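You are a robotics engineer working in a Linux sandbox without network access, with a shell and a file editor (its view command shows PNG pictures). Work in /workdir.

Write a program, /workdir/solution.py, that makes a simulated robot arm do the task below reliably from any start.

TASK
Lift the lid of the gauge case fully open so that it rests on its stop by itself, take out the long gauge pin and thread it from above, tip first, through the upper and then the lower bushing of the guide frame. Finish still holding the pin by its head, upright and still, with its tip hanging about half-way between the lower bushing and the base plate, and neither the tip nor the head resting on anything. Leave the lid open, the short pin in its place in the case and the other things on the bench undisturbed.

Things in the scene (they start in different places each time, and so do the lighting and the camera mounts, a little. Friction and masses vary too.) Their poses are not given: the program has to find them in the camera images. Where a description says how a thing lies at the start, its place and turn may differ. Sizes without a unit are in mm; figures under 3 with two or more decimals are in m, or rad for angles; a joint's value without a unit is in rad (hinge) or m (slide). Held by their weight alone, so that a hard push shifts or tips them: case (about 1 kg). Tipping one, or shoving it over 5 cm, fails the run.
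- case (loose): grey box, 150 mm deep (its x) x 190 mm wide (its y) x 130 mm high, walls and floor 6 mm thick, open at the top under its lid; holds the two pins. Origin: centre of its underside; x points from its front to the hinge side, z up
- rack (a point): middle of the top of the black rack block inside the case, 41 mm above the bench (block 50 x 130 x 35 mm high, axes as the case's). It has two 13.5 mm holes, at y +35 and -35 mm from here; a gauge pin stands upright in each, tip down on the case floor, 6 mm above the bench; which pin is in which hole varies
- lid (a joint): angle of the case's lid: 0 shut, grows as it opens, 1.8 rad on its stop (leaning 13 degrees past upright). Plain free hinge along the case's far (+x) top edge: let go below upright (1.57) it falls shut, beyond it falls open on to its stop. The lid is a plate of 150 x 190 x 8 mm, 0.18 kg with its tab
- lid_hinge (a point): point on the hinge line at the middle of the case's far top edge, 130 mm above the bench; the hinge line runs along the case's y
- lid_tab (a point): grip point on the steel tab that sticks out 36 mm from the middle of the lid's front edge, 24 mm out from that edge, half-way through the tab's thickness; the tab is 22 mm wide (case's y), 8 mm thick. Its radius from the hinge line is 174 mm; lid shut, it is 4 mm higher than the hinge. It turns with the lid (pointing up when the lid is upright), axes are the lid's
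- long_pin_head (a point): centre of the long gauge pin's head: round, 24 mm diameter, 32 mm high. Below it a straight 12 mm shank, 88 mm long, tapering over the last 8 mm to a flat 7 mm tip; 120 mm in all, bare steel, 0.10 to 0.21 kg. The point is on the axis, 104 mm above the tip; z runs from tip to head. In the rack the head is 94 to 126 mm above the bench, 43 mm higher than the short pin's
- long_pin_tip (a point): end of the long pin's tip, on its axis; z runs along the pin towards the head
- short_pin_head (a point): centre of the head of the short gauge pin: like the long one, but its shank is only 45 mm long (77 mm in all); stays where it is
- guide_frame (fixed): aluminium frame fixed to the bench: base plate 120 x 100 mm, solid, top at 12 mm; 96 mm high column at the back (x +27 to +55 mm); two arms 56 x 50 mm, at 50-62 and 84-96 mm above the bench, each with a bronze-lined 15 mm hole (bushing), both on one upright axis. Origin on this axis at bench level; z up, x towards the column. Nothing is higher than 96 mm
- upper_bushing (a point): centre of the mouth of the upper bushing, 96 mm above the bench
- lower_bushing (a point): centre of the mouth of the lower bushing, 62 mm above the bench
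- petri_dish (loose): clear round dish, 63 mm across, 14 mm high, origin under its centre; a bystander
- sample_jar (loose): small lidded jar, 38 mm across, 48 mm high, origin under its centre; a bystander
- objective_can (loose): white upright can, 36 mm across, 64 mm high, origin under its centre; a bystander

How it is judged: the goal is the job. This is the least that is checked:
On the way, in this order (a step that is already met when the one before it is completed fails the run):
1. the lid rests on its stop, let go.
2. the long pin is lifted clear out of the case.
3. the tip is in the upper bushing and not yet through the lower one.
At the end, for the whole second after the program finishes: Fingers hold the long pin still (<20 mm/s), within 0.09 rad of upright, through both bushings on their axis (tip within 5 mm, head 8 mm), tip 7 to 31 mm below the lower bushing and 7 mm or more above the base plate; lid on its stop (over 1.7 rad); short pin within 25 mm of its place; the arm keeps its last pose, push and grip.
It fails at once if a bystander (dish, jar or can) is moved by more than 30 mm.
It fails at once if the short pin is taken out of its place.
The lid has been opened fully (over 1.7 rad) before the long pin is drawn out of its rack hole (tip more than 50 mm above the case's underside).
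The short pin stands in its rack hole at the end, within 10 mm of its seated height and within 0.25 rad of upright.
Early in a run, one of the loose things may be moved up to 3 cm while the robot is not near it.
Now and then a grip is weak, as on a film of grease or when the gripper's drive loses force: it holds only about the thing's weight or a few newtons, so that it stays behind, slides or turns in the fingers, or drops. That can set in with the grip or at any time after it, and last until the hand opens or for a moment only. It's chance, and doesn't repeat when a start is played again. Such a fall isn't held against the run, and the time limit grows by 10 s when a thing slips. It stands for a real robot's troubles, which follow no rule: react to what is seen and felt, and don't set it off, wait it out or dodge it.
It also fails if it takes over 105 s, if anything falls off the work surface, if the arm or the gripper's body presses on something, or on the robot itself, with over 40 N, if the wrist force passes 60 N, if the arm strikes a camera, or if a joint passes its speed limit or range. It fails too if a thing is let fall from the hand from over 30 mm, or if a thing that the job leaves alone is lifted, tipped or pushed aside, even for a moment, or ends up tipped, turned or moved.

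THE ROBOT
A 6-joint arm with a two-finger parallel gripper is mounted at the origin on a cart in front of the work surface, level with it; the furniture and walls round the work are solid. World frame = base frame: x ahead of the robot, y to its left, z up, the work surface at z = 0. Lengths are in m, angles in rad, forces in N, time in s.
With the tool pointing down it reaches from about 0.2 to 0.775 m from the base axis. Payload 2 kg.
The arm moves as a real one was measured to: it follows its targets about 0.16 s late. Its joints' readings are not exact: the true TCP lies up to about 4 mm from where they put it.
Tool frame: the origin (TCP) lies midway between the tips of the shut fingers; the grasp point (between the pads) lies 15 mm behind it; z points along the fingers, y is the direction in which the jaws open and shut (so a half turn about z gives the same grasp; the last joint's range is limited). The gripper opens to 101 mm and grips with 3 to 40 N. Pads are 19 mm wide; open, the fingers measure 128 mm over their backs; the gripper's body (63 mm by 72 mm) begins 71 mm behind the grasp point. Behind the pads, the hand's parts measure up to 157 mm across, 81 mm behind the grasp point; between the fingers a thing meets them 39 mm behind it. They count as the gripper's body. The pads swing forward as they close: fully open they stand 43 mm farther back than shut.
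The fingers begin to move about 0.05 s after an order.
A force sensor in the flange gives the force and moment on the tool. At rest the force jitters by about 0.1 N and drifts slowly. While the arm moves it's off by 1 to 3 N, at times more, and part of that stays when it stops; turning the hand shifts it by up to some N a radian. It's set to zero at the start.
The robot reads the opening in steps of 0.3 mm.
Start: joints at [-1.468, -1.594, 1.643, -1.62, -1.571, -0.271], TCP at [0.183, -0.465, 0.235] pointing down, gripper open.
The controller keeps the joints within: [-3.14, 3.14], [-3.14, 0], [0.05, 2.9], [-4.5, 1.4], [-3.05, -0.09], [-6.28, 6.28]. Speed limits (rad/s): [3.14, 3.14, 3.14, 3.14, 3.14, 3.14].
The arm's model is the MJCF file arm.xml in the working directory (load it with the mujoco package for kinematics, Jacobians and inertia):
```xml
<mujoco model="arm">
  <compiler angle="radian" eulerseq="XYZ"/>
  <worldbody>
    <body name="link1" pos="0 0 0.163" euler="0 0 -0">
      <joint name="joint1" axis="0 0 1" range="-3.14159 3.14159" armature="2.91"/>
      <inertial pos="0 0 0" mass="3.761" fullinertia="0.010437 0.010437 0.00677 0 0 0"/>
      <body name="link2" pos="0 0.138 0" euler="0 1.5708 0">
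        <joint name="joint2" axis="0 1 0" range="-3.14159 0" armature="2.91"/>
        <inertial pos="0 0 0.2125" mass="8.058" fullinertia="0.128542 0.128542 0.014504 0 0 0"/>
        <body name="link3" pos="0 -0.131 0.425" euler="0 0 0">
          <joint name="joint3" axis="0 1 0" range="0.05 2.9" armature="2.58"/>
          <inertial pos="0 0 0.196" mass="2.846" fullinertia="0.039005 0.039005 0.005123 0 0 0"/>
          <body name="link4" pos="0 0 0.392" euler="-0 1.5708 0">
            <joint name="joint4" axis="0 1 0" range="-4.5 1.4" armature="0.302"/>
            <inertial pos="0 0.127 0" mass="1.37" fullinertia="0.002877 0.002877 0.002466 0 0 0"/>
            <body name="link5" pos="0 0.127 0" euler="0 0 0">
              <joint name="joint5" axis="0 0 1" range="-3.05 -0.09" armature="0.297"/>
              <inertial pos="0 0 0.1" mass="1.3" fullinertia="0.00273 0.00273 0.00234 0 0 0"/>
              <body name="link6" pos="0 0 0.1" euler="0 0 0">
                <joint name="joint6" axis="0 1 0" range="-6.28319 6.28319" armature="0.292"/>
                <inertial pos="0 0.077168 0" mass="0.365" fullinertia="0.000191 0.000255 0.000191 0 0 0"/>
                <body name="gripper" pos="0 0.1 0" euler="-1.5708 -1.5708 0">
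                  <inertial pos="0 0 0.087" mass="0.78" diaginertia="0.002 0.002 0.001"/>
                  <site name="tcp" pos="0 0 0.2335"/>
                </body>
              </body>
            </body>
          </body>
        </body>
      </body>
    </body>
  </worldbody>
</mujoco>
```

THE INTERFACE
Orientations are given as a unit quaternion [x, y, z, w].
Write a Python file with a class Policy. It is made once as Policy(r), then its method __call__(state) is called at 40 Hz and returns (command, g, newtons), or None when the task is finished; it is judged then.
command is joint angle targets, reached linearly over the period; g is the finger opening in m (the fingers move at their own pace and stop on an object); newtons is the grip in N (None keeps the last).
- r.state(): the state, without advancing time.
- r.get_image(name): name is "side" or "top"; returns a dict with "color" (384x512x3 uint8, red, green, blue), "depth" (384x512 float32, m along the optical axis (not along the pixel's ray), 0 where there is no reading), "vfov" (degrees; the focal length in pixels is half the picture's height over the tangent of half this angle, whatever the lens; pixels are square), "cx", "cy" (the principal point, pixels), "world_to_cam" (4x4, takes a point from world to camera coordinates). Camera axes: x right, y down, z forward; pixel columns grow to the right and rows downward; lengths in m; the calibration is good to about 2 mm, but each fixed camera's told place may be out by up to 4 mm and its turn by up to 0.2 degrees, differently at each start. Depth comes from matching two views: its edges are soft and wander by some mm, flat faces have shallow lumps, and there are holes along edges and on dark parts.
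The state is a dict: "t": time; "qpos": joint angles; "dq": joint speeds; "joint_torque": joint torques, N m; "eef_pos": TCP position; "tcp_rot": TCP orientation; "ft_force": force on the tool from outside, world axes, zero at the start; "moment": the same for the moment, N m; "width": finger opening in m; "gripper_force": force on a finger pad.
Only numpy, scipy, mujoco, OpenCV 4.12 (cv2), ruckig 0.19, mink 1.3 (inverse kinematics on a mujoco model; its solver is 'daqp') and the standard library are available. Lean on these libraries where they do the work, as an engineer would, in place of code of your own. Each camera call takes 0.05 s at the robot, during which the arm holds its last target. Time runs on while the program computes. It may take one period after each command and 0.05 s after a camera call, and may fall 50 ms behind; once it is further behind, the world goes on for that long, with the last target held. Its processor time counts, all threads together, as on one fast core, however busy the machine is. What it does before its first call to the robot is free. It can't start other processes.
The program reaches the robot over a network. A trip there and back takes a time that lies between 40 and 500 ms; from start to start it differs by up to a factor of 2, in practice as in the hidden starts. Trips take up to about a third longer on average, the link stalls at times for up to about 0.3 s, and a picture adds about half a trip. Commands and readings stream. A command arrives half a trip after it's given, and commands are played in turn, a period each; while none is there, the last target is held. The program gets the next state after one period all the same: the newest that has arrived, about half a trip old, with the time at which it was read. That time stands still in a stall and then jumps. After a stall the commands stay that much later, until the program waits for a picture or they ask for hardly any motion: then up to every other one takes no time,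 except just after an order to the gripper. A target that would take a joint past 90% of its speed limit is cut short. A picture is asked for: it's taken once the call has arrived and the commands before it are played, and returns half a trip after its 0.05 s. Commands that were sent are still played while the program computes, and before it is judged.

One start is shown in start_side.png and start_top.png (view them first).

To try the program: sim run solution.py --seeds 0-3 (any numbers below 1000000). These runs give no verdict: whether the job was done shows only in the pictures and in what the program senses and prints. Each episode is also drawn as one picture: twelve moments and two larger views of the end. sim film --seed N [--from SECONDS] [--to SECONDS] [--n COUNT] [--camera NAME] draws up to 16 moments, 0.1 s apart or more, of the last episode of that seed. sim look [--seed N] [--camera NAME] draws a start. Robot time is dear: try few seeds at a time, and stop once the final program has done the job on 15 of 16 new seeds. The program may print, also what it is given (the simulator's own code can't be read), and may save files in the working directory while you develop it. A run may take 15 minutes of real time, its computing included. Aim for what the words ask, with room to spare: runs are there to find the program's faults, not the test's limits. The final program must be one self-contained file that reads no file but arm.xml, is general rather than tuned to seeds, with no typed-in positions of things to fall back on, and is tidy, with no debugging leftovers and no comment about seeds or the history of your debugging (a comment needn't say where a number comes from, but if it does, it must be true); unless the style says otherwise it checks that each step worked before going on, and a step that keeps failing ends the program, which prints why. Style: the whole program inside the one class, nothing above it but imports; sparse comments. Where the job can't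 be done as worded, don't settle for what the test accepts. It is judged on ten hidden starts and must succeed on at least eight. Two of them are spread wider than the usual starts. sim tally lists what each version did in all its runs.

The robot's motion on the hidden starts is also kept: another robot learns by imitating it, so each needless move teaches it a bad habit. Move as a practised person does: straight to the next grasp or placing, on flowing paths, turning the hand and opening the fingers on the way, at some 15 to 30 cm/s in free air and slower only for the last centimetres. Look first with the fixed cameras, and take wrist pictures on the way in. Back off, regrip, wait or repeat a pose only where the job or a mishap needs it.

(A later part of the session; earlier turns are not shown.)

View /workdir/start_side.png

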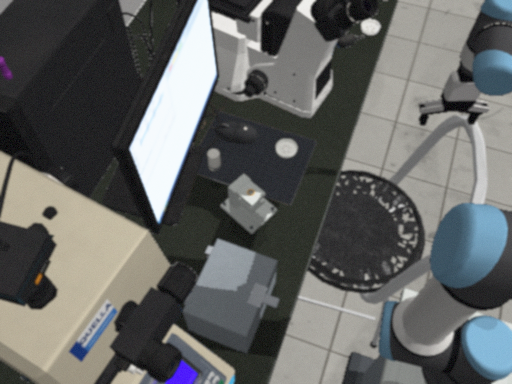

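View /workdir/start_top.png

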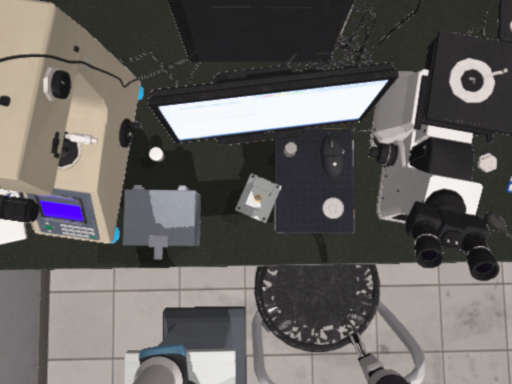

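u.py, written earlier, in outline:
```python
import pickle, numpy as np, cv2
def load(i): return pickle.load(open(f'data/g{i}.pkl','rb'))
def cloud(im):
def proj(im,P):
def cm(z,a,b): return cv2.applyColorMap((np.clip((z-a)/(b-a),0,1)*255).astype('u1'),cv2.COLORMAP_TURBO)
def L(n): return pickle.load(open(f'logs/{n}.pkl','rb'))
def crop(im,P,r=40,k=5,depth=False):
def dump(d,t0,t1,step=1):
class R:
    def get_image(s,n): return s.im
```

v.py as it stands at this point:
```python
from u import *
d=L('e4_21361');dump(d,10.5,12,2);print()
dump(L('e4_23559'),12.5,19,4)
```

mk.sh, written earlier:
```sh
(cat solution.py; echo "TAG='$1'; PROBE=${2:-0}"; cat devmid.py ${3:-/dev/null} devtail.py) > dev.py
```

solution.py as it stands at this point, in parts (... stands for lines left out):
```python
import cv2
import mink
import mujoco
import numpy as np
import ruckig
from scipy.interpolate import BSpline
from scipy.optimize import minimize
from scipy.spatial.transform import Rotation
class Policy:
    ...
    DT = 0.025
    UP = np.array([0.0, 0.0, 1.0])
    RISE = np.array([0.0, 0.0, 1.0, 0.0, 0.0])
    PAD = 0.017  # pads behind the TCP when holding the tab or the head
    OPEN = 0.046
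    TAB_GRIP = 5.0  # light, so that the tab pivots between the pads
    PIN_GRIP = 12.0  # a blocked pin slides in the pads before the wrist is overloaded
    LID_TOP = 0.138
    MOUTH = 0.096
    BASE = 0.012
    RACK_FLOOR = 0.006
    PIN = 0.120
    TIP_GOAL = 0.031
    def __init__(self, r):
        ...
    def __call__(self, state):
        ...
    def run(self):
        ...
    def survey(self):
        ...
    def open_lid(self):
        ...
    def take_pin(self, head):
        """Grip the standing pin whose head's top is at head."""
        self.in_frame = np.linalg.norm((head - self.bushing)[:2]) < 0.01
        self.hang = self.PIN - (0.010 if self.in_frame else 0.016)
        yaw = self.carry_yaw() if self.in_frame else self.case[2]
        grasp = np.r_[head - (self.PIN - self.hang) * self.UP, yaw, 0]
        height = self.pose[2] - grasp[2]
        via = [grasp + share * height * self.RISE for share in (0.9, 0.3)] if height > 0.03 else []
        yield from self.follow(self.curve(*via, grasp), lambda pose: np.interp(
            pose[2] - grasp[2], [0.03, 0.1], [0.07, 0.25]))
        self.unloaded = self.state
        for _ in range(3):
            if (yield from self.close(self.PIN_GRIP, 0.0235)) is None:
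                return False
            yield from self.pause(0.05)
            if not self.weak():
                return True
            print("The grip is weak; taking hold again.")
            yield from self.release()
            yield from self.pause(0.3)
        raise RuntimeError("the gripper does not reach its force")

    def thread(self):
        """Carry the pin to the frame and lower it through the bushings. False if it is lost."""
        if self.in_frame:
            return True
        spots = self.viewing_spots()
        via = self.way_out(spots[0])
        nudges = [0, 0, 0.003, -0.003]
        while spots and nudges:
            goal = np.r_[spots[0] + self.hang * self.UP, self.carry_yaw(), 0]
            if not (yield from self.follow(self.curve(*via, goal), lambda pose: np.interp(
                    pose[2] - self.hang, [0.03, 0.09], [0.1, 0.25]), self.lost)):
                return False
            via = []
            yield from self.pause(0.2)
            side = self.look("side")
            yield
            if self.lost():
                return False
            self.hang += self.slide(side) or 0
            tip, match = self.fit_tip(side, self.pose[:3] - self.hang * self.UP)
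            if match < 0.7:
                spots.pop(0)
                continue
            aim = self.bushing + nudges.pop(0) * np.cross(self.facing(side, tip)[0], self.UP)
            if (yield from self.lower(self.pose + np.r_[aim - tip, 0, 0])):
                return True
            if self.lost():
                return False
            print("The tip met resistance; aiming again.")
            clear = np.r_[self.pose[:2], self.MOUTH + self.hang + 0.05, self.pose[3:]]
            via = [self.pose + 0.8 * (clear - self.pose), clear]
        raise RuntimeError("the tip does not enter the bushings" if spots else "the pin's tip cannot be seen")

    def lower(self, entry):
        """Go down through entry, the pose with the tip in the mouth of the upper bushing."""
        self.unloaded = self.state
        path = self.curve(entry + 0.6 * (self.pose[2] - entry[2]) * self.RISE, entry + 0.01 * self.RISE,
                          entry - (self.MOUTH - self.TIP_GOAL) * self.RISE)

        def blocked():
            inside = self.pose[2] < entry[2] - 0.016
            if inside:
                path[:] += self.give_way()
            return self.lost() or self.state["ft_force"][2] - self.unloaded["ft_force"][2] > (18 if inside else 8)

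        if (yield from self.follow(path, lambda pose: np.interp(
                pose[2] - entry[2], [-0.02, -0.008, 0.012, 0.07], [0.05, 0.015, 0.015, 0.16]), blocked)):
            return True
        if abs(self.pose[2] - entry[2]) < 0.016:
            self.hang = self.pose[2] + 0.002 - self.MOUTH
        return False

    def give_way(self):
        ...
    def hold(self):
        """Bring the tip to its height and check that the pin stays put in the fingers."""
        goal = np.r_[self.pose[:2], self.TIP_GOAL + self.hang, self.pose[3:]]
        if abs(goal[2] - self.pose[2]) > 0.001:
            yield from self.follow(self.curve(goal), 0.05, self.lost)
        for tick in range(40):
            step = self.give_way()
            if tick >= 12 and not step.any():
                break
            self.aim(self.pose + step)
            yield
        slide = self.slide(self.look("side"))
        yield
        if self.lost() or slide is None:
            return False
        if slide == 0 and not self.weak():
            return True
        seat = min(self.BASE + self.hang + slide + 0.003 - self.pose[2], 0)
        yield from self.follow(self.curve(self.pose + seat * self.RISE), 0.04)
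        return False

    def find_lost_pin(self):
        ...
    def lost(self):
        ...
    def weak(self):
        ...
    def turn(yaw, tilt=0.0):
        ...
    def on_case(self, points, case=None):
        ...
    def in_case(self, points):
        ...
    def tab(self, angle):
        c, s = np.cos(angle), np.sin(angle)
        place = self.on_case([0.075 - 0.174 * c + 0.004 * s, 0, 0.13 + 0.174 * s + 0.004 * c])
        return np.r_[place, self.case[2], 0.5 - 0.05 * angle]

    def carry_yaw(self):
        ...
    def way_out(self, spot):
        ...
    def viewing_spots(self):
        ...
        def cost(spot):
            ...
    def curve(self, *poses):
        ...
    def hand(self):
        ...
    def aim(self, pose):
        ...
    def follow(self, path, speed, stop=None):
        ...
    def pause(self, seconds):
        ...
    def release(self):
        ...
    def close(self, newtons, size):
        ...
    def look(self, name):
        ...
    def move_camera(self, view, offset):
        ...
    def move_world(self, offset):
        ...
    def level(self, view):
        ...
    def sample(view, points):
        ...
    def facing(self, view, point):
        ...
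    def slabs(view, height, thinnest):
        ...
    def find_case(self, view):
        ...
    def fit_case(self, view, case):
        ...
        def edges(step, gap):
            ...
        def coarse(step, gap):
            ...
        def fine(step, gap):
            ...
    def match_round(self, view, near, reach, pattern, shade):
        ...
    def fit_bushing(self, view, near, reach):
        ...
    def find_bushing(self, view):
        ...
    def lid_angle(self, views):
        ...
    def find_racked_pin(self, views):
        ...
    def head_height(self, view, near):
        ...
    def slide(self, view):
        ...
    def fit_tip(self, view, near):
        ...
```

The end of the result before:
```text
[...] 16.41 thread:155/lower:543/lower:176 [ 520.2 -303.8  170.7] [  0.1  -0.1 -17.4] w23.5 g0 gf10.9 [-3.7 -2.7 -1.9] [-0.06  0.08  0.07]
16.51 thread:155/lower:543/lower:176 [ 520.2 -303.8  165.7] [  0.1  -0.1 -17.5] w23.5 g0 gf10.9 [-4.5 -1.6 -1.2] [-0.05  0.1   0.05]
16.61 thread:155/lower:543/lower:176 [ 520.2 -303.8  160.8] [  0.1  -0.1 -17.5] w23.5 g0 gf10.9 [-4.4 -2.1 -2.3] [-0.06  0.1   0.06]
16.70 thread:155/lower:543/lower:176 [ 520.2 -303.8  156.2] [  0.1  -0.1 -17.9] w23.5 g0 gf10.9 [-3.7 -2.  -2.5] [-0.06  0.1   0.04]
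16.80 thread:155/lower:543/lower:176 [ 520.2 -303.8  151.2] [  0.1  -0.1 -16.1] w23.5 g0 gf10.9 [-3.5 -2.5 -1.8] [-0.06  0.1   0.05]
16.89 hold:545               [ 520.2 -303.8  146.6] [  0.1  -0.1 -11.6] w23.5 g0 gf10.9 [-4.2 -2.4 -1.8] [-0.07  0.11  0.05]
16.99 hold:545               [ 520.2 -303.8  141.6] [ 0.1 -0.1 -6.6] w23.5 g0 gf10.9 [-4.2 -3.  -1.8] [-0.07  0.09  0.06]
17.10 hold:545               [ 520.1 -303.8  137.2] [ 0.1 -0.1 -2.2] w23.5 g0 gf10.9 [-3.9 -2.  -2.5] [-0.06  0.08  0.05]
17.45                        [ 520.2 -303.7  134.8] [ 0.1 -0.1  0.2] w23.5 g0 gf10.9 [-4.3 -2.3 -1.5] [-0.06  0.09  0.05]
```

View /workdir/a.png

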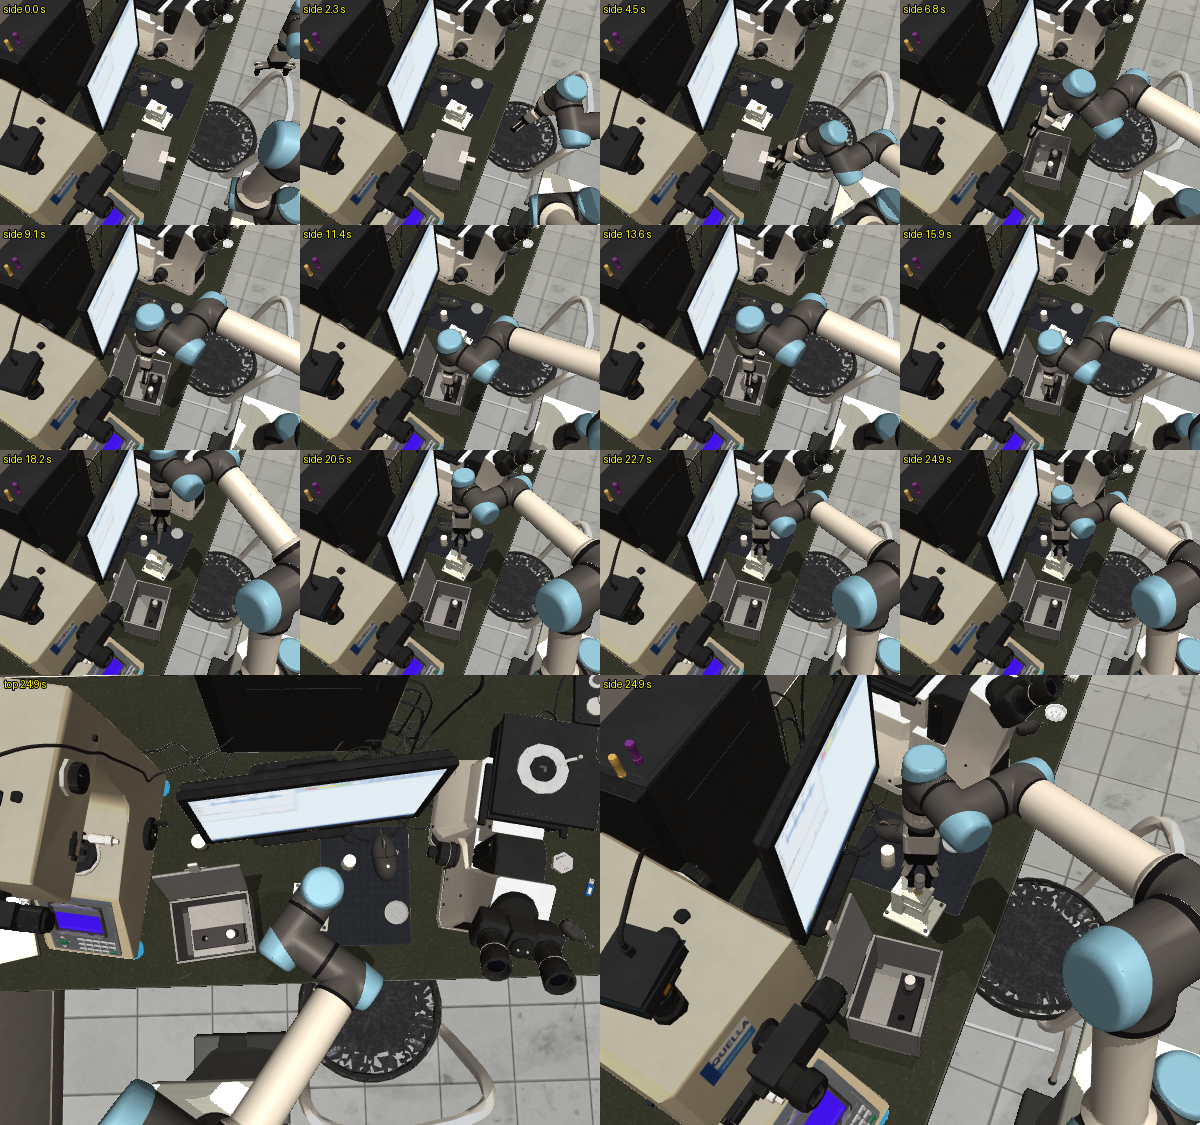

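```bash
cd /workdir; python - <<'E'
s=open('solution.py').read()
def rep(a,b):
    global s
    assert s.count(a)==1,a
    s=s.replace(a,b)
rep("[-0.02, -0.008, 0.012, 0.07], [0.05, 0.015, 0.015, 0.16]","[-0.018, -0.008, 0.007, 0.055], [0.045, 0.018, 0.018, 0.16]")
rep("0.5 - 0.05 * angle]","0.42]")
rep('''            self.hang += self.slide(side) or 0
''','''            slide = self.slide(side) or 0
            self.hang += slide
            self.slid |= slide > 0
''')
rep('''        self.unloaded = self.state
        for _ in range(3):''','''        self.unloaded, self.slid = self.state, False
        for _ in range(3):''')
rep("if slide == 0 and not self.weak():","if slide == 0 and not self.slid and not self.weak():")
rep('''        if abs(self.pose[2] - entry[2]) < 0.016:
''','''        if self.lost():
            # The shut fingers must not come down on the fallen pin's head.
            self.opening = self.OPEN
            self.aim(np.r_[self.pose[:2], max(self.pose[2], self.hand()[2]), self.pose[3:]])
        elif abs(self.pose[2] - entry[2]) < 0.016:
''')
open('solution.py','w').write(s)
E
cat > sweep.py <<'E'
from u import *
from solution import Policy
import mujoco, itertools
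from scipy.spatial import cKDTree
Ps=[]
for i in range(3):
  for c in('top0','side0'):
    P,m=cloud(load(i)[c]); dz=load(i)[c]['depth']
    flat=(cv2.dilate(dz,np.ones((3,3)))-cv2.erode(dz,np.ones((3,3))))<.03
    Ps.append(P[m&flat])
Ps=np.vstack(Ps);Ps=Ps[(Ps[:,0]>.33)&(Ps[:,2]>.17)];T=cKDTree(Ps)
q0=np.array([-1.468,-1.594,1.643,-1.62,-1.571,-0.271])
def go(case,B,ys):
    p=Policy(None);p.arm.update(q0);p.pose=np.array([.1826,-.4655,.252,-1.197,0]);p.case=np.array(case);p.bushing=np.r_[B,.096]
    p.backdrop={'eye':np.array([.32,.42,1.24])};p.hang=.104
    out=[]
    def run(name,path,v):
        qs=[p.arm.q.copy()];err=0;cl=(9,'')
        for _ in p.follow(path,v):
            qs.append(p.arm.q.copy());d=p.arm.data;A=d.site('tcp').xmat.reshape(3,3);t=d.site('tcp').xpos
            err=max(err,np.linalg.norm(t-.017*A[:,2]-p.pose[:3]))
            S=[(t-.01*A[:,2],.018,'tip')]+[(t-k*A[:,2],.048,'body') for k in(.1,.15,.2,.26)]+[(d.body('link6').xpos,.06,'w3'),(d.body('link5').xpos,.06,'w2'),(d.body('link4').xpos,.06,'w1')]
            for c,r,n in S: cl=min(cl,(T.query(c)[0]-r,n))
        qs=np.array(qs);out.append(f"{name} v{abs(np.diff(qs,axis=0)).max()/.025:.1f} e{err*1e3:.1f} q3={qs[:,2].max():.2f} c{cl[0]*1e3:.0f}{cl[1]}")
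    back=np.r_[p.turn(*p.tab(0)[3:])[:,2],0,0]
    run('go',p.curve(p.tab(0)+.11*back,p.tab(0)+.05*back),.28);run('in',p.curve(p.tab(0)),.1);out.pop()
    run('arc',np.array([p.tab(a) for a in np.linspace(0,1.76,100)]),.18)
    g=np.r_[p.on_case([-.018,ys,.11]),case[2],0];h=p.pose[2]-.11
    run('pin',p.curve(g+.9*h*p.RISE,g+.3*h*p.RISE,g),.25)
    sp=p.bushing+[0,0,.1];run('carry',p.curve(*p.way_out(sp),np.r_[sp+[0,0,.104],p.carry_yaw(),0]),.25)
    run('down',p.curve(p.pose-.165*p.RISE),.1)
    print(case,B,' | '.join(out))
for c,B,ys in (((.49,.05,.35),(.45,-.42),.035),((.49,-.05,-.35),(.66,-.25),.035),((.49,.05,-.35),(.66,-.16),.035),((.6,.05,.3),(.45,-.16),.035),((.6,.05,-.3),(.65,-.42),.035),((.49,-.11,.35),(.55,-.42),-.035),((.55,0,0),(.55,-.3),.035)): go(c,B,ys)
E
python sweep.py
cat > fault.py <<'E'

P1=Policy
class Policy(P1):
    def survey(s):
        super().survey(); s.used=set(); s.n=0
        s.F={21015:'lid+miss',21681:'drophigh',20271:'slid',21136:'droplow'}[int(abs(s.pics[0]['world_to_cam'][0,3])*1e5)]; print(s.F)
    def once(s,k):
        if k in s.F and k not in s.used: s.used.add(k); return True
    def fit_tip(s,v,n):
        t,m=super().fit_tip(v,n)
        return (t+[.006,.004,0] if s.once('miss') else t),m
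    def take_pin(s,h):
        if s.once('slid'): h=h+[0,0,.012]
        return (yield from super().take_pin(h))
    def __call__(s,st):
        o=super().__call__(st)
        if o is None: return o
        near=np.linalg.norm(s.pose[:2]-s.bushing[:2])<.012
        if s.grip==5 and s.opening==0 and s.pose[2]>.2 and s.once('lid'): s.n=12
        if near and s.pose[2]<.186 and s.once('drophigh'): s.n=6
        if near and s.pose[2]<.142 and s.once('droplow'): s.n=6
        if s.n: s.n-=1; return o[0],.03,o[2]
        return o
E
sh mk.sh f1 0 fault.py; sim run dev.py --seeds 0-3 | grep -v drawn
```

```text
(0.49, 0.05, 0.35) (0.45, -0.42) go v0.7 e0.0 q3=2.37 c204body | arc v0.5 e0.0 q3=2.46 c76body | pin v0.8 e0.0 q3=2.02 c60w3 | carry v1.2 e0.0 q3=2.02 c61w3 | down v0.3 e0.0 q3=1.57 c55w3
(0.49, -0.05, -0.35) (0.66, -0.25) go v1.0 e0.0 q3=2.41 c204body | arc v0.5 e0.0 q3=2.48 c123tip | pin v0.9 e0.0 q3=1.97 c123tip | carry v2.1 e0.0 q3=1.97 c51body | down v0.3 e0.0 q3=1.26 c41w3
(0.49, 0.05, -0.35) (0.66, -0.16) go v1.2 e0.0 q3=2.36 c180tip | arc v0.5 e0.0 q3=2.43 c76w3 | pin v0.9 e0.0 q3=1.95 c39w3 | carry v2.1 e0.0 q3=1.95 c39w3 | down v0.3 e0.0 q3=1.36 c31w3
(0.6, 0.05, 0.3) (0.45, -0.16) go v0.6 e0.0 q3=2.21 c152tip | arc v0.5 e0.0 q3=2.26 c10body | pin v0.8 e0.0 q3=1.73 c10body | carry v1.6 e0.0 q3=1.73 c23w3 | down v0.3 e0.0 q3=1.95 c240w3
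(0.6, 0.05, -0.3) (0.65, -0.42) go v0.9 e0.0 q3=2.19 c94tip | arc v0.5 e0.0 q3=2.23 c11tip | pin v0.9 e0.0 q3=1.66 c11w3 | carry v1.4 e0.0 q3=1.66 c11w3 | down v0.6 e0.0 q3=0.97 c43w1
(0.49, -0.11, 0.35) (0.55, -0.42) go v0.9 e0.0 q3=2.24 c204body | arc v0.5 e0.0 q3=2.33 c122tip | pin v0.7 e0.0 q3=1.92 c122tip | carry v1.4 e0.0 q3=1.92 c90body | down v0.3 e0.0 q3=1.32 c55w1
(0.55, 0, 0) (0.55, -0.3) go v0.7 e0.0 q3=2.34 c195tip | arc v0.5 e0.0 q3=2.40 c43tip | pin v0.9 e0.0 q3=1.85 c43tip | carry v1.5 e0.0 q3=1.85 c75w3 | down v0.3 e0.0 q3=1.54 c149w1
seed 0: ran (28.97 s)
  peaks (forces smoothed over 0.04 s; joint_speed as a share of its limit): {'wrist_N': 28.92, 'joint_speed': 0.54}
  printed:
    lid+miss
    5.0 close [-1.1 -5.6 -0. ] 22.2 7.1
    lid 0.00 case [ 570.2  -38.1 -195. ] B [ 590.3 -293.8]
    The lid is not on its stop; taking the tab again.
    10.5 close [-0.1 -0.4  0. ] 21.9 6.9
    lid 1.82 case [ 572.3  -37.1 -208.8] B [ 590.3 -294.2]
    16.4 close [0.7 3.4 0. ] 23.5 10.7
      head dz -0.6
    19.8 tip [0.  1.3 0. ] 0.99 spot [ 0.  0. 80.]
    The tip met resistance; aiming again.
      head dz -5.6
    23.2 tip [-2.5  5.   0. ] 0.99 spot [ 0.  0. 80.]
      head dz -1.2
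    hold True dM/0.3 [ 0.1 -0.2  0. ] dF [0.8 0.9 0.2]
    Done: the pin hangs through both bushings.
    log logs/f1_21015.pkl min gf while holding [10.6]
seed 1: ran (21.54 s)
  peaks (forces smoothed over 0.04 s; joint_speed as a share of its limit): {'wrist_N': 7.36, 'joint_speed': 0.49}
  printed:
    drophigh
    4.7 close [ 0.2 -3.1 -0. ] 21.9 6.9
    lid 1.79 case [519.6  26.3  76.8] B [ 491.2 -262.8]
    10.2 close [-0.   0.6  0. ] 23.8 10.7
      head dz -2.8
    13.6 tip [-0.1  2.5  0. ] 0.99 spot [  0.   0. 100.]
    The pin has slipped; taking it again.
      head dz -0.8
    18.9 close [ 3.   0.7 -0. ] 23.5 10.3
      head dz 0.4
    hold True dM/0.3 [-0.1  0.   0. ] dF [-0.5 -1.  -0.9]
    Done: the pin hangs through both bushings.
    log logs/f1_21681.pkl min gf while holding [0.0]
seed 2: ran (30.81 s)
  peaks (forces smoothed over 0.04 s; joint_speed as a share of its limit): {'wrist_N': 12.04, 'joint_speed': 0.61}
  printed:
    slid
    5.2 close [-1.  -6.1  0. ] 22.2 6.3
    lid 0.00 case [ 552.2   30.4 -161.8] B [ 551.8 -166.6]
    The lid is not on its stop; taking the tab again.
    10.8 close [-0.2 -1.  -0. ] 21.9 7.1
    lid 1.82 case [ 554.3   31.4 -175.6] B [ 551.6 -167.6]
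    16.7 close [0.1 0.4 0. ] 23.2 10.4
      head dz -11.4
    19.8 tip [ 7.4 -5.2  0. ] 0.99 spot [  0.    0.  128.6]
      head dz 2.0
    hold False dM/0.3 [ 0. -0.  0.] dF [-0.1  0.   0.7]
    The pin has slipped; taking it again.
      head dz -0.6
    27.4 close [-2.2 -0.8  0. ] 23.8 9.6
      head dz -1.6
    hold True dM/0.3 [ 0. -0.  0.] dF [ 0.2 -1.1  0.3]
    Done: the pin hangs through both bushings.
    log logs/f1_20271.pkl min gf while holding [9.6]
seed 3: ran (30.66 s)
  peaks (forces smoothed over 0.04 s; joint_speed as a share of its limit): {'wrist_N': 25.21, 'joint_speed': 0.58}
  printed:
    droplow
    4.9 close [-0.2  1.6 -0. ] 21.9 6.9
    lid 1.80 case [572.6 -23.4 106. ] B [ 615.1 -232.3]
    10.8 close [-0.   0.4  0. ] 23.5 10.6
      head dz -1.1
    13.9 tip [2.1 1.5 0. ] 0.98 spot [-36.  -17.4  80. ]
      head dz -18.5
    hold False dM/0.3 [-0.2 -0.5 -0.1] dF [ 1.4 -0.8 24.5]
    The pin has slipped; taking it again.
      head dz -1.9
    20.7 close [ 0.4  0.2 -0. ] 23.5 10.6
      head dz -17.0
    hold False dM/0.3 [ 0. -0. -0.] dF [0.5 0.5 0.9]
    The pin has slipped; taking it again.
      head dz -2.3
    24.2 close [-0.4 -0.2  0. ] 23.5 10.7
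      head dz -16.8
    hold False dM/0.3 [ 0. -0. -0.] dF [0.2 0.2 0. ]
    The pin has slipped; taking it again.
      head dz -2.8
    27.8 close [-0.4 -0.2  0. ] 23.5 10.7
      head dz -0.8
    hold True dM/0.3 [ 0. -0. -0.] dF [ 0.8  0.3 -0.8]
    Done: the pin hangs through both bushings.
    log logs/f1_21136.pkl min gf while holding [0.0]
4 run
```

```bash
cd /workdir; cat > v.py <<'E'
from u import *
d=L('f1_21136');dump(d,17.4,30,3)
row=[crop(im,d['vars']['bushing']+[0,0,.03],22,8) for im in d['pics'][6:] if im['name']=='side']
cv2.imwrite('a.png',np.vstack([np.hstack(row[:4]),np.hstack(row[4:]+[row[0]*0]*(8-len(row)))]))
E
python v.py | cut -c1-150 | awk '{$2=substr($2,1,9);print}'
```

View /workdir/a.png

```text
17.48 hold:551 [ 613. -233.8 142. ] [-0. 0. -7.] w29.9 g0 gf0.0 [-1.7 -2.6 -1.2] [-0.05 0.01 0.02]
17.56 hold:551 [ 612.9 -233.8 138.6] [ 0. 0. -3.6] w24.0 g0 gf0.2 [-1.9 -1.6 -1.1] [ 0.09 -0.06 0.03]
17.63 hold:551 [ 613.7 -234.2 137.9] [-0.8 0.5 -2.9] w23.0 g0 gf11.0 [-2.8 -1.1 19.6] [0.52 0.52 0.02]
17.69 hold:551 [ 613.9 -234.2 137.8] [-1.2 0.7 -2.8] w23.0 g0 gf11.2 [-3.9 -0.1 21.9] [0.76 0.72 0.02]
17.78 hold:551 [ 614. -234.2 137.7] [-1.5 1. -2.7] w23.0 g0 gf11.5 [-4.4 0.9 24.2] [0.94 0.94 0.01]
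17.84 hold:551 [ 614. -234.2 137.6] [-1.7 1.2 -2.6] w23.0 g0 gf11.5 [-4.1 1. 24.2] [0.92 0.89 0.01]
17.93 hold:551 [ 614. -234.2 137.6] [-1.9 1.4 -2.6] w23.0 g0 gf11.5 [-4.1 0.8 24.3] [0.93 0.91 0.02]
17.99 hold:551 [ 614. -234.2 137.7] [-2.1 1.6 -2.7] w23.0 g0 gf11.5 [-3.9 0.6 24. ] [0.79 0.77 0.02]
18.06 hold:551 [ 613.9 -234.1 137.6] [-2.2 1.8 -2.6] w23.0 g0 gf11.5 [-3.3 -0.5 23.3] [0.53 0.49 0.02]
18.16 hold:551 [ 613.8 -234. 137.7] [-2.2 1.8 -2.7] w23.0 g0 gf11.4 [-1.7 -2.3 23.1] [0.1 0.1 0.01]
18.63 find_lost [ 612.9 -233. 137.7] [-1.3 0.8 -2.7] w23.0 g46 gf11.3 [-0.5 -3.3 21.9] [-0.12 -0.13 0.02]
18.70 find_lost [ 612.8 -233. 137.7] [-1.3 0.8 -2.7] w23.0 g46 gf11.3 [-0.9 -3. 21.9] [-0.11 -0.14 0.02]
18.78 find_lost [ 612.8 -233. 137.7] [-1.3 0.8 -2.7] w23.0 g46 gf11.3 [-0.5 -3.2 21.9] [-0.11 -0.14 0.01]
18.85 find_lost [ 612.8 -233. 137.7] [-1.3 0.8 -2.7] w23.0 g46 gf11.4 [-0.6 -3.3 21.9] [-0.1 -0.15 -0. ]
19.68 take_pin: [ 611.6 -232.2 135. ] [ 0. -0. -0.2] w45.9 g46 gf0.0 [-1.7 -2.7 -0.6] [-0.05 0.01 0.01]
19.75 take_pin: [ 611.6 -232.2 135. ] [-0. 0. -2.5] w45.9 g46 gf0.0 [-1.8 -2.6 -0.9] [-0.05 0.02 0.02]
19.84 take_pin: [ 611.6 -232.2 135. ] [-0. -0. -7.4] w45.9 g46 gf0.0 [-1.6 -2.6 -0.8] [-0.06 0.01 0.03]
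19.92 take_pin: [ 611.6 -232.2 135. ] [ 0. -0. -11.7] w45.9 g46 gf0.0 [-1.7 -2.9 -0.9] [-0.05 -0.01 0.02]
19.99 take_pin: [ 611.6 -232.2 135. ] [ -0. 0. -12.9] w45.9 g46 gf0.0 [-1.7 -2.6 -0.6] [-0.05 0. 0.01]
20.06 take_pin: [ 611.6 -232.2 134.4] [ -0. 0. -12.4] w45.9 g42 gf0.0 [-2.3 -2.2 -0.7] [-0.05 0.01 0.02]
20.14 take_pin: [ 611.7 -232.2 132. ] [ -0.1 0.1 -10. ] w45.9 g37 gf0.0 [-2.3 -2.7 -1.3] [-0.06 0.03 0.02]
20.22 take_pin: [ 611.6 -232.2 128.3] [-0.1 0. -6.3] w45.9 g32 gf0.0 [-2.5 -2.2 -1.2] [-0.04 0.02 0.03]
20.28 take_pin: [ 611.6 -232.2 125.3] [ 0. -0. -3.3] w45.9 g26 gf0.0 [-2.1 -2.7 -1.9] [-0.04 0.01 0.02]
20.34 take_pin: [ 611.5 -232.2 123.7] [ 0. -0. -1.7] w44.3 g21 gf0.0 [-3. -2.1 -0.9] [-0.03 0.03 0.03]
20.44 take_pin: [ 611.5 -232.2 122.5] [ 0. -0. -0.5] w37.4 g0 gf0.0 [-2.4 -1.9 -1.3] [-0.04 0.02 0.02]
20.50 take_pin: [ 611.6 -232.2 122.2] [ 0. -0. -0.2] w33.1 g0 gf0.0 [-2.1 -1.9 -1.5] [-0.04 -0.01 0.03]
20.58 take_pin: [ 611.6 -232.2 122.1] [ 0. -0. -0.1] w27.2 g0 gf0.0 [-1.7 -2. -1.2] [-0.06 0.02 0.02]
20.66 take_pin: [ 611.7 -232.2 122.2] [-0.1 0. -0.2] w23.5 g0 gf10.6 [-1.8 -1.7 -0.6] [ 0.11 -0.12 0.02]
20.73 take_pin: [ 611.7 -232.2 122.2] [-0.1 0. -0.2] w23.5 g0 gf10.6 [-1.7 -1.8 0.5] [ 0.05 -0.11 0.02]
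20.82 hold:551/ [ 611.7 -232.2 122.2] [-0.1 0. 0.4] w23.5 g0 gf10.6 [-1.7 -1.6 0.7] [ 0.05 -0.11 0.02]
20.89 hold:551/ [ 611.6 -232.2 122.1] [-0.1 0. 3.4] w23.5 g0 gf10.9 [-1.7 -2.2 0.2] [-0.02 -0.04 0.01]
20.93 hold:551/ [ 611.6 -232.2 122.1] [-0.1 0. 7.2] w23.5 g0 gf10.9 [-1.7 -2.2 0.4] [-0.01 -0.04 0.02]
21.03 hold:551/ [ 611.6 -232.2 122.1] [-0.1 0. 10.9] w23.5 g0 gf10.9 [-1.5 -1.8 0.4] [-0. -0.04 0.03]
21.11 hold:551/ [ 611.6 -232.2 122.1] [-0.1 0. 14.7] w23.5 g0 gf10.8 [-1.8 -1.9 -0.3] [-0.01 -0.06 0.02]
21.18 hold:551/ [ 611.5 -232.1 122.4] [ 0.1 -0.1 17.7] w23.2 g0 gf10.7 [-1.7 -2.3 -2.1] [-0.01 -0.04 0.02]
21.26 hold:551/ [ 611.5 -232.1 124.2] [ 0.1 -0.1 16.8] w23.2 g0 gf10.7 [-2. -2.1 -1.9] [-0.02 -0.04 0.02]
21.33 hold:551 [ 611.5 -232.1 127.1] [ 0.1 -0.1 13.9] w23.2 g0 gf10.7 [-1.7 -2.1 -2.9] [-0.03 -0.01 0.01]
21.42 hold:551 [ 611.5 -232.1 130.9] [ 0.1 -0.1 10.1] w23.2 g0 gf10.7 [-1.3 -2.5 -1.9] [-0.05 0.01 0.01]
21.49 hold:551 [ 611.5 -232.2 134.5] [ 0. -0. 6.5] w23.2 g0 gf10.7 [-1.4 -1.5 -1.6] [-0.03 0. 0.03]
21.57 hold:551 [ 611.6 -232.2 137.7] [-0. -0. 3.3] w23.0 g0 gf10.7 [-2.2 -2.7 -1.4] [-0.04 0.01 0.03]
22.01 hold:551/ [ 611.5 -232.2 140.9] [ 0. -0. 0.1] w22.7 g0 gf10.7 [-1.4 -2.3 -1.2] [-0.03 0.01 0.02]
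22.07 find_lost [ 611.5 -232.2 140.9] [ 0. -0. 0.1] w22.7 g46 gf10.7 [-1.7 -2.3 -1.7] [-0.05 -0.01 0. ]
22.16 find_lost [ 611.5 -232.2 140.9] [ 0.1 -0. 0.1] w22.7 g46 gf10.7 [-1.7 -2.1 -1.8] [-0.05 0. 0.01]
22.20 find_lost [ 611.5 -232.2 140.9] [ 0. -0. 0.1] w22.7 g46 gf10.7 [-1.8 -2. -1.6] [-0.04 0. 0.02]
22.31 find_lost [ 611.5 -232.2 140.9] [ 0. -0. 0.1] w22.7 g46 gf10.7 [-1.5 -1.9 -1.5] [-0.03 -0. 0.02]
23.13 take_pin: [ 611.6 -232.2 141. ] [-0. 0. -0.6] w45.9 g46 gf0.0 [-1.9 -2.2 -0.8] [-0.04 0.01 0.01]
23.22 take_pin: [ 611.6 -232.2 141. ] [-0. 0. -4.] w45.9 g46 gf0.0 [-1.6 -2.2 -0.7] [-0.03 0.02 0.02]
23.28 take_pin: [ 611.6 -232.2 141. ] [-0. -0. -9.2] w45.9 g46 gf0.0 [-1.6 -2.2 -0.6] [-0.03 0.01 0.02]
23.37 take_pin: [ 611.6 -232.2 141. ] [ 0. 0. -14.4] w45.9 g46 gf0.0 [-1.7 -2.2 -0.3] [-0.04 0. 0.02]
23.44 take_pin: [ 611.6 -232.2 140.9] [ -0. 0. -18.1] w45.9 g46 gf0.0 [-1.4 -2. -0.4] [-0.04 0. 0.02]
23.50 take_pin: [ 611.6 -232.2 140.4] [ -0.1 0. -18.4] w45.9 g46 gf0.0 [-1.3 -2.5 -0.8] [-0.05 0.01 0.02]
23.58 take_pin: [ 611.6 -232.2 137.6] [ -0.1 0. -15.6] w45.9 g42 gf0.0 [-1.9 -2.6 -1.1] [-0.04 0. 0.01]
23.67 take_pin: [ 611.6 -232.2 133.1] [ -0.1 0. -11.1] w45.9 g37 gf0.0 [-1.6 -2.3 -0.6] [-0.04 0.01 0.02]
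23.75 take_pin: [ 611.6 -232.2 128.1] [-0. 0. -6.1] w45.9 g32 gf0.0 [-1.9 -2.4 -0.8] [-0.03 0.03 0.02]
23.82 take_pin: [ 611.5 -232.2 124.8] [ 0. -0. -2.8] w45.9 g26 gf0.0 [-1.6 -2. -0.2] [-0.03 0.03 0.03]
23.89 take_pin: [ 611.5 -232.1 123.2] [ 0.1 -0. -1.2] w44.3 g21 gf0.0 [-1.6 -1.7 -0.4] [-0.03 0.03 0.02]
23.98 take_pin: [ 611.5 -232.2 122.4] [ 0. -0. -0.4] w38.7 g0 gf0.0 [-2.2 -2.3 -0.3] [-0.05 0. 0.01]
24.04 take_pin: [ 611.6 -232.2 122.2] [ 0. -0. -0.2] w33.9 g0 gf0.0 [-1.7 -2.2 -0.2] [-0.04 0.01 0.02]
24.12 take_pin: [ 611.6 -232.2 122.1] [ 0. 0. -0.1] w28.6 g0 gf0.0 [-1.8 -2.2 -0.7] [-0.04 0.01 0.01]
24.20 take_pin: [ 611.6 -232.2 122.1] [-0. 0. -0.1] w23.5 g0 gf10.7 [-2. -2.7 1.2] [-0.17 0.08 0.03]
24.26 take_pin: [ 611.6 -232.2 122.1] [-0. 0. -0.1] w23.5 g0 gf10.7 [-2.3 -2.2 0.9] [-0.03 0.1 0.03]
24.35 hold:551/ [ 611.6 -232.2 122.1] [-0. 0. 0.4] w23.5 g0 gf10.7 [-2.1 -1.9 0.9] [-0.02 0.08 0.02]
24.42 hold:551/ [ 611.6 -232.2 122.1] [-0. 0. 3.4] w23.5 g0 gf10.7 [-2.2 -2.1 0.5] [-0.05 0.03 0.01]
24.49 hold:551/ [ 611.6 -232.2 122.1] [-0.1 0. 7.2] w23.5 g0 gf10.7 [-2.4 -2. 1. ] [-0.03 0.05 0.03]
24.57 hold:551/ [ 611.6 -232.2 122.1] [-0.1 0. 10.9] w23.5 g0 gf10.7 [-2.5 -2. 0.7] [-0.03 0.03 0.03]
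24.62 hold:551/ [ 611.6 -232.2 122.1] [-0.1 0. 14.7] w23.5 g0 gf10.7 [-2.1 -2. 0.9] [-0.03 0.02 0.02]
24.71 hold:551/ [ 611.5 -232.1 122.4] [ 0.1 -0.1 17.7] w23.2 g0 gf10.8 [-1.9 -2.5 -1.7] [-0.01 -0.04 0.02]
24.79 hold:551/ [ 611.5 -232.1 124.1] [ 0.1 -0.1 16.9] w23.2 g0 gf10.8 [-2.1 -2.1 -2.8] [-0.01 -0.05 0.03]
24.87 hold:551 [ 611.5 -232.1 127. ] [ 0.1 -0.1 14. ] w23.2 g0 gf10.8 [-1.7 -2.1 -2.2] [-0.03 -0.02 0.01]
24.93 hold:551 [ 611.5 -232.1 129.7] [ 0.1 -0.1 11.3] w23.2 g0 gf10.8 [-1.8 -2. -2.3] [-0.04 -0. 0.03]
24.99 hold:551 [ 611.5 -232.1 132.8] [ 0.1 -0. 8.2] w23.2 g0 gf10.8 [-2.1 -0.9 -2.5] [-0.05 0.01 0.01]
25.10 hold:551 [ 611.6 -232.2 137.6] [ 0. -0. 3.4] w23.0 g0 gf10.8 [-2.1 -1.6 -1.6] [-0.04 0.03 0.02]
25.57 hold:551/ [ 611.5 -232.2 140.8] [ 0.1 -0. 0.2] w22.7 g0 gf10.8 [-1.8 -2.1 -2.6] [-0.03 0.02 0.01]
25.63 find_lost [ 611.5 -232.1 140.9] [ 0.1 -0. 0.1] w22.7 g46 gf10.8 [-1.7 -2.5 -2.6] [-0.05 0.01 0.02]
25.73 find_lost [ 611.5 -232.1 140.9] [ 0.1 -0.1 0.1] w22.7 g46 gf10.8 [-2. -2.2 -2.5] [-0.04 0.02 0.02]
25.78 find_lost [ 611.5 -232.1 140.9] [ 0.1 -0. 0.1] w22.7 g46 gf10.8 [-1.7 -2. -2.2] [-0.04 0.01 0.01]
25.88 find_lost [ 611.5 -232.1 140.9] [ 0.1 -0.1 0.1] w22.7 g46 gf10.8 [-2. -2.1 -2.5] [-0.04 0.01 0.02]
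26.73 take_pin: [ 611.6 -232.2 141. ] [ 0. -0. -0.6] w45.9 g46 gf0.0 [-1.8 -2.2 -1.6] [-0.05 0.02 0.01]
26.80 take_pin: [ 611.6 -232.2 141. ] [ 0. 0. -4.] w45.9 g46 gf0.0 [-1.6 -2.2 -1.4] [-0.05 0.01 0.02]
26.88 take_pin: [ 611.6 -232.2 141. ] [-0. 0. -9.2] w45.9 g46 gf0.0 [-1.8 -1.9 -1.5] [-0.04 -0.01 0.02]
26.95 take_pin: [ 611.6 -232.2 141. ] [ -0. -0. -14.4] w45.9 g46 gf0.0 [-1.6 -2.3 -1.6] [-0.04 0.02 0.02]
27.00 take_pin: [ 611.6 -232.2 141. ] [ -0. -0. -18.2] w45.9 g46 gf0.0 [-1.7 -2.3 -1.5] [-0.03 0.02 0.02]
27.09 take_pin: [ 611.6 -232.2 140.5] [ -0.1 0. -18.5] w45.9 g46 gf0.0 [-1.9 -2.3 -1.2] [-0.04 0.03 0.01]
27.18 take_pin: [ 611.6 -232.2 138. ] [ -0.1 0. -16. ] w45.9 g42 gf0.0 [-1.7 -3.4 -1.1] [-0.05 0.02 0.02]
27.25 take_pin: [ 611.6 -232.2 134.1] [ -0.1 0.1 -12.1] w45.9 g37 gf0.0 [-2.1 -1.4 -1.7] [-0.02 0.01 0.02]
27.33 take_pin: [ 611.6 -232.2 129. ] [-0. 0. -7.] w45.9 g32 gf0.0 [-2.1 -2.6 -1.3] [-0.05 0.01 0.02]
27.41 take_pin: [ 611.5 -232.1 125.3] [ 0. -0. -3.3] w45.9 g26 gf0.0 [-2. -2. -1.5] [-0.04 0.02 0.02]
27.48 take_pin: [ 611.5 -232.2 123.4] [ 0.1 -0. -1.4] w42.2 g21 gf0.0 [-1.9 -2.1 -1.4] [-0.04 0.01 0.02]
27.56 take_pin: [ 611.5 -232.2 122.5] [ 0. -0. -0.5] w36.8 g0 gf0.0 [-2.2 -1.9 -1.9] [-0.06 0.01 0.02]
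27.63 take_pin: [ 611.6 -232.2 122.2] [ 0. -0. -0.2] w31.5 g0 gf0.0 [-1.9 -2.6 -1.6] [-0.05 0.02 0.02]
27.70 take_pin: [ 611.6 -232.2 122.1] [ 0. 0. -0.1] w26.7 g0 gf0.0 [-2. -2.8 -1.4] [-0.04 0.02 0.04]
27.77 take_pin: [ 611.6 -232.2 122.2] [-0. 0.1 -0.2] w23.5 g0 gf10.6 [-2.3 -3. -0.3] [-0.09 0.11 0.02]
27.86 hold:551/ [ 611.6 -232.2 122.1] [-0. 0.1 -0.1] w23.5 g0 gf10.7 [-2.5 -3.1 0.2] [-0.05 0.1 0.01]
27.93 hold:551/ [ 611.6 -232.2 122.1] [-0. 0. 1.2] w23.5 g0 gf10.7 [-2.4 -3.1 0.1] [-0.04 0.13 0.02]
28.01 hold:551/ [ 611.6 -232.3 122.1] [-0. 0.1 4.7] w23.5 g0 gf10.7 [-2.5 -2.8 0.2] [-0.05 0.13 0.02]
28.06 hold:551/ [ 611.6 -232.2 122.1] [-0. 0. 8.4] w23.5 g0 gf10.7 [-2.6 -2.7 0. ] [-0.05 0.11 0.04]
28.15 hold:551/ [ 611.6 -232.2 122.1] [-0. 0.1 12.2] w23.5 g0 gf10.7 [-2.6 -2.8 0.3] [-0.05 0.12 0.02]
28.22 hold:551/ [ 611.6 -232.2 122.2] [-0. 0. 15.9] w23.5 g0 gf10.6 [-2.4 -2.8 -0.8] [-0.05 0.08 0.03]
28.30 hold:551/ [ 611.4 -232.1 122.8] [ 0.1 -0.1 17.9] w23.2 g0 gf10.9 [-2.1 -2.6 -3.5] [ 0. -0.06 0.03]
28.38 hold:551/ [ 611.4 -232.1 125.3] [ 0.1 -0.1 15.7] w23.2 g0 gf10.9 [-1.6 -2.2 -3. ] [-0.02 -0.02 0.02]
28.46 hold:551 [ 611.5 -232.1 128.4] [ 0.1 -0.1 12.6] w23.2 g0 gf10.9 [-1.6 -1.3 -3.4] [-0.06 -0. 0.01]
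28.52 hold:551 [ 611.5 -232.1 131.6] [ 0.1 -0.1 9.4] w23.2 g0 gf10.9 [-1.2 -1.6 -3.1] [-0.04 0.02 0.02]
28.61 hold:551 [ 611.5 -232.2 135.5] [ 0.1 -0. 5.5] w23.2 g0 gf10.9 [-1.1 -2.6 -3.4] [-0.05 0.02 0.01]
28.67 hold:551 [ 611.5 -232.2 137.9] [ 0. -0. 3.1] w23.2 g0 gf10.9 [-1.9 -2.6 -2.5] [-0.04 0.02 0. ]
```

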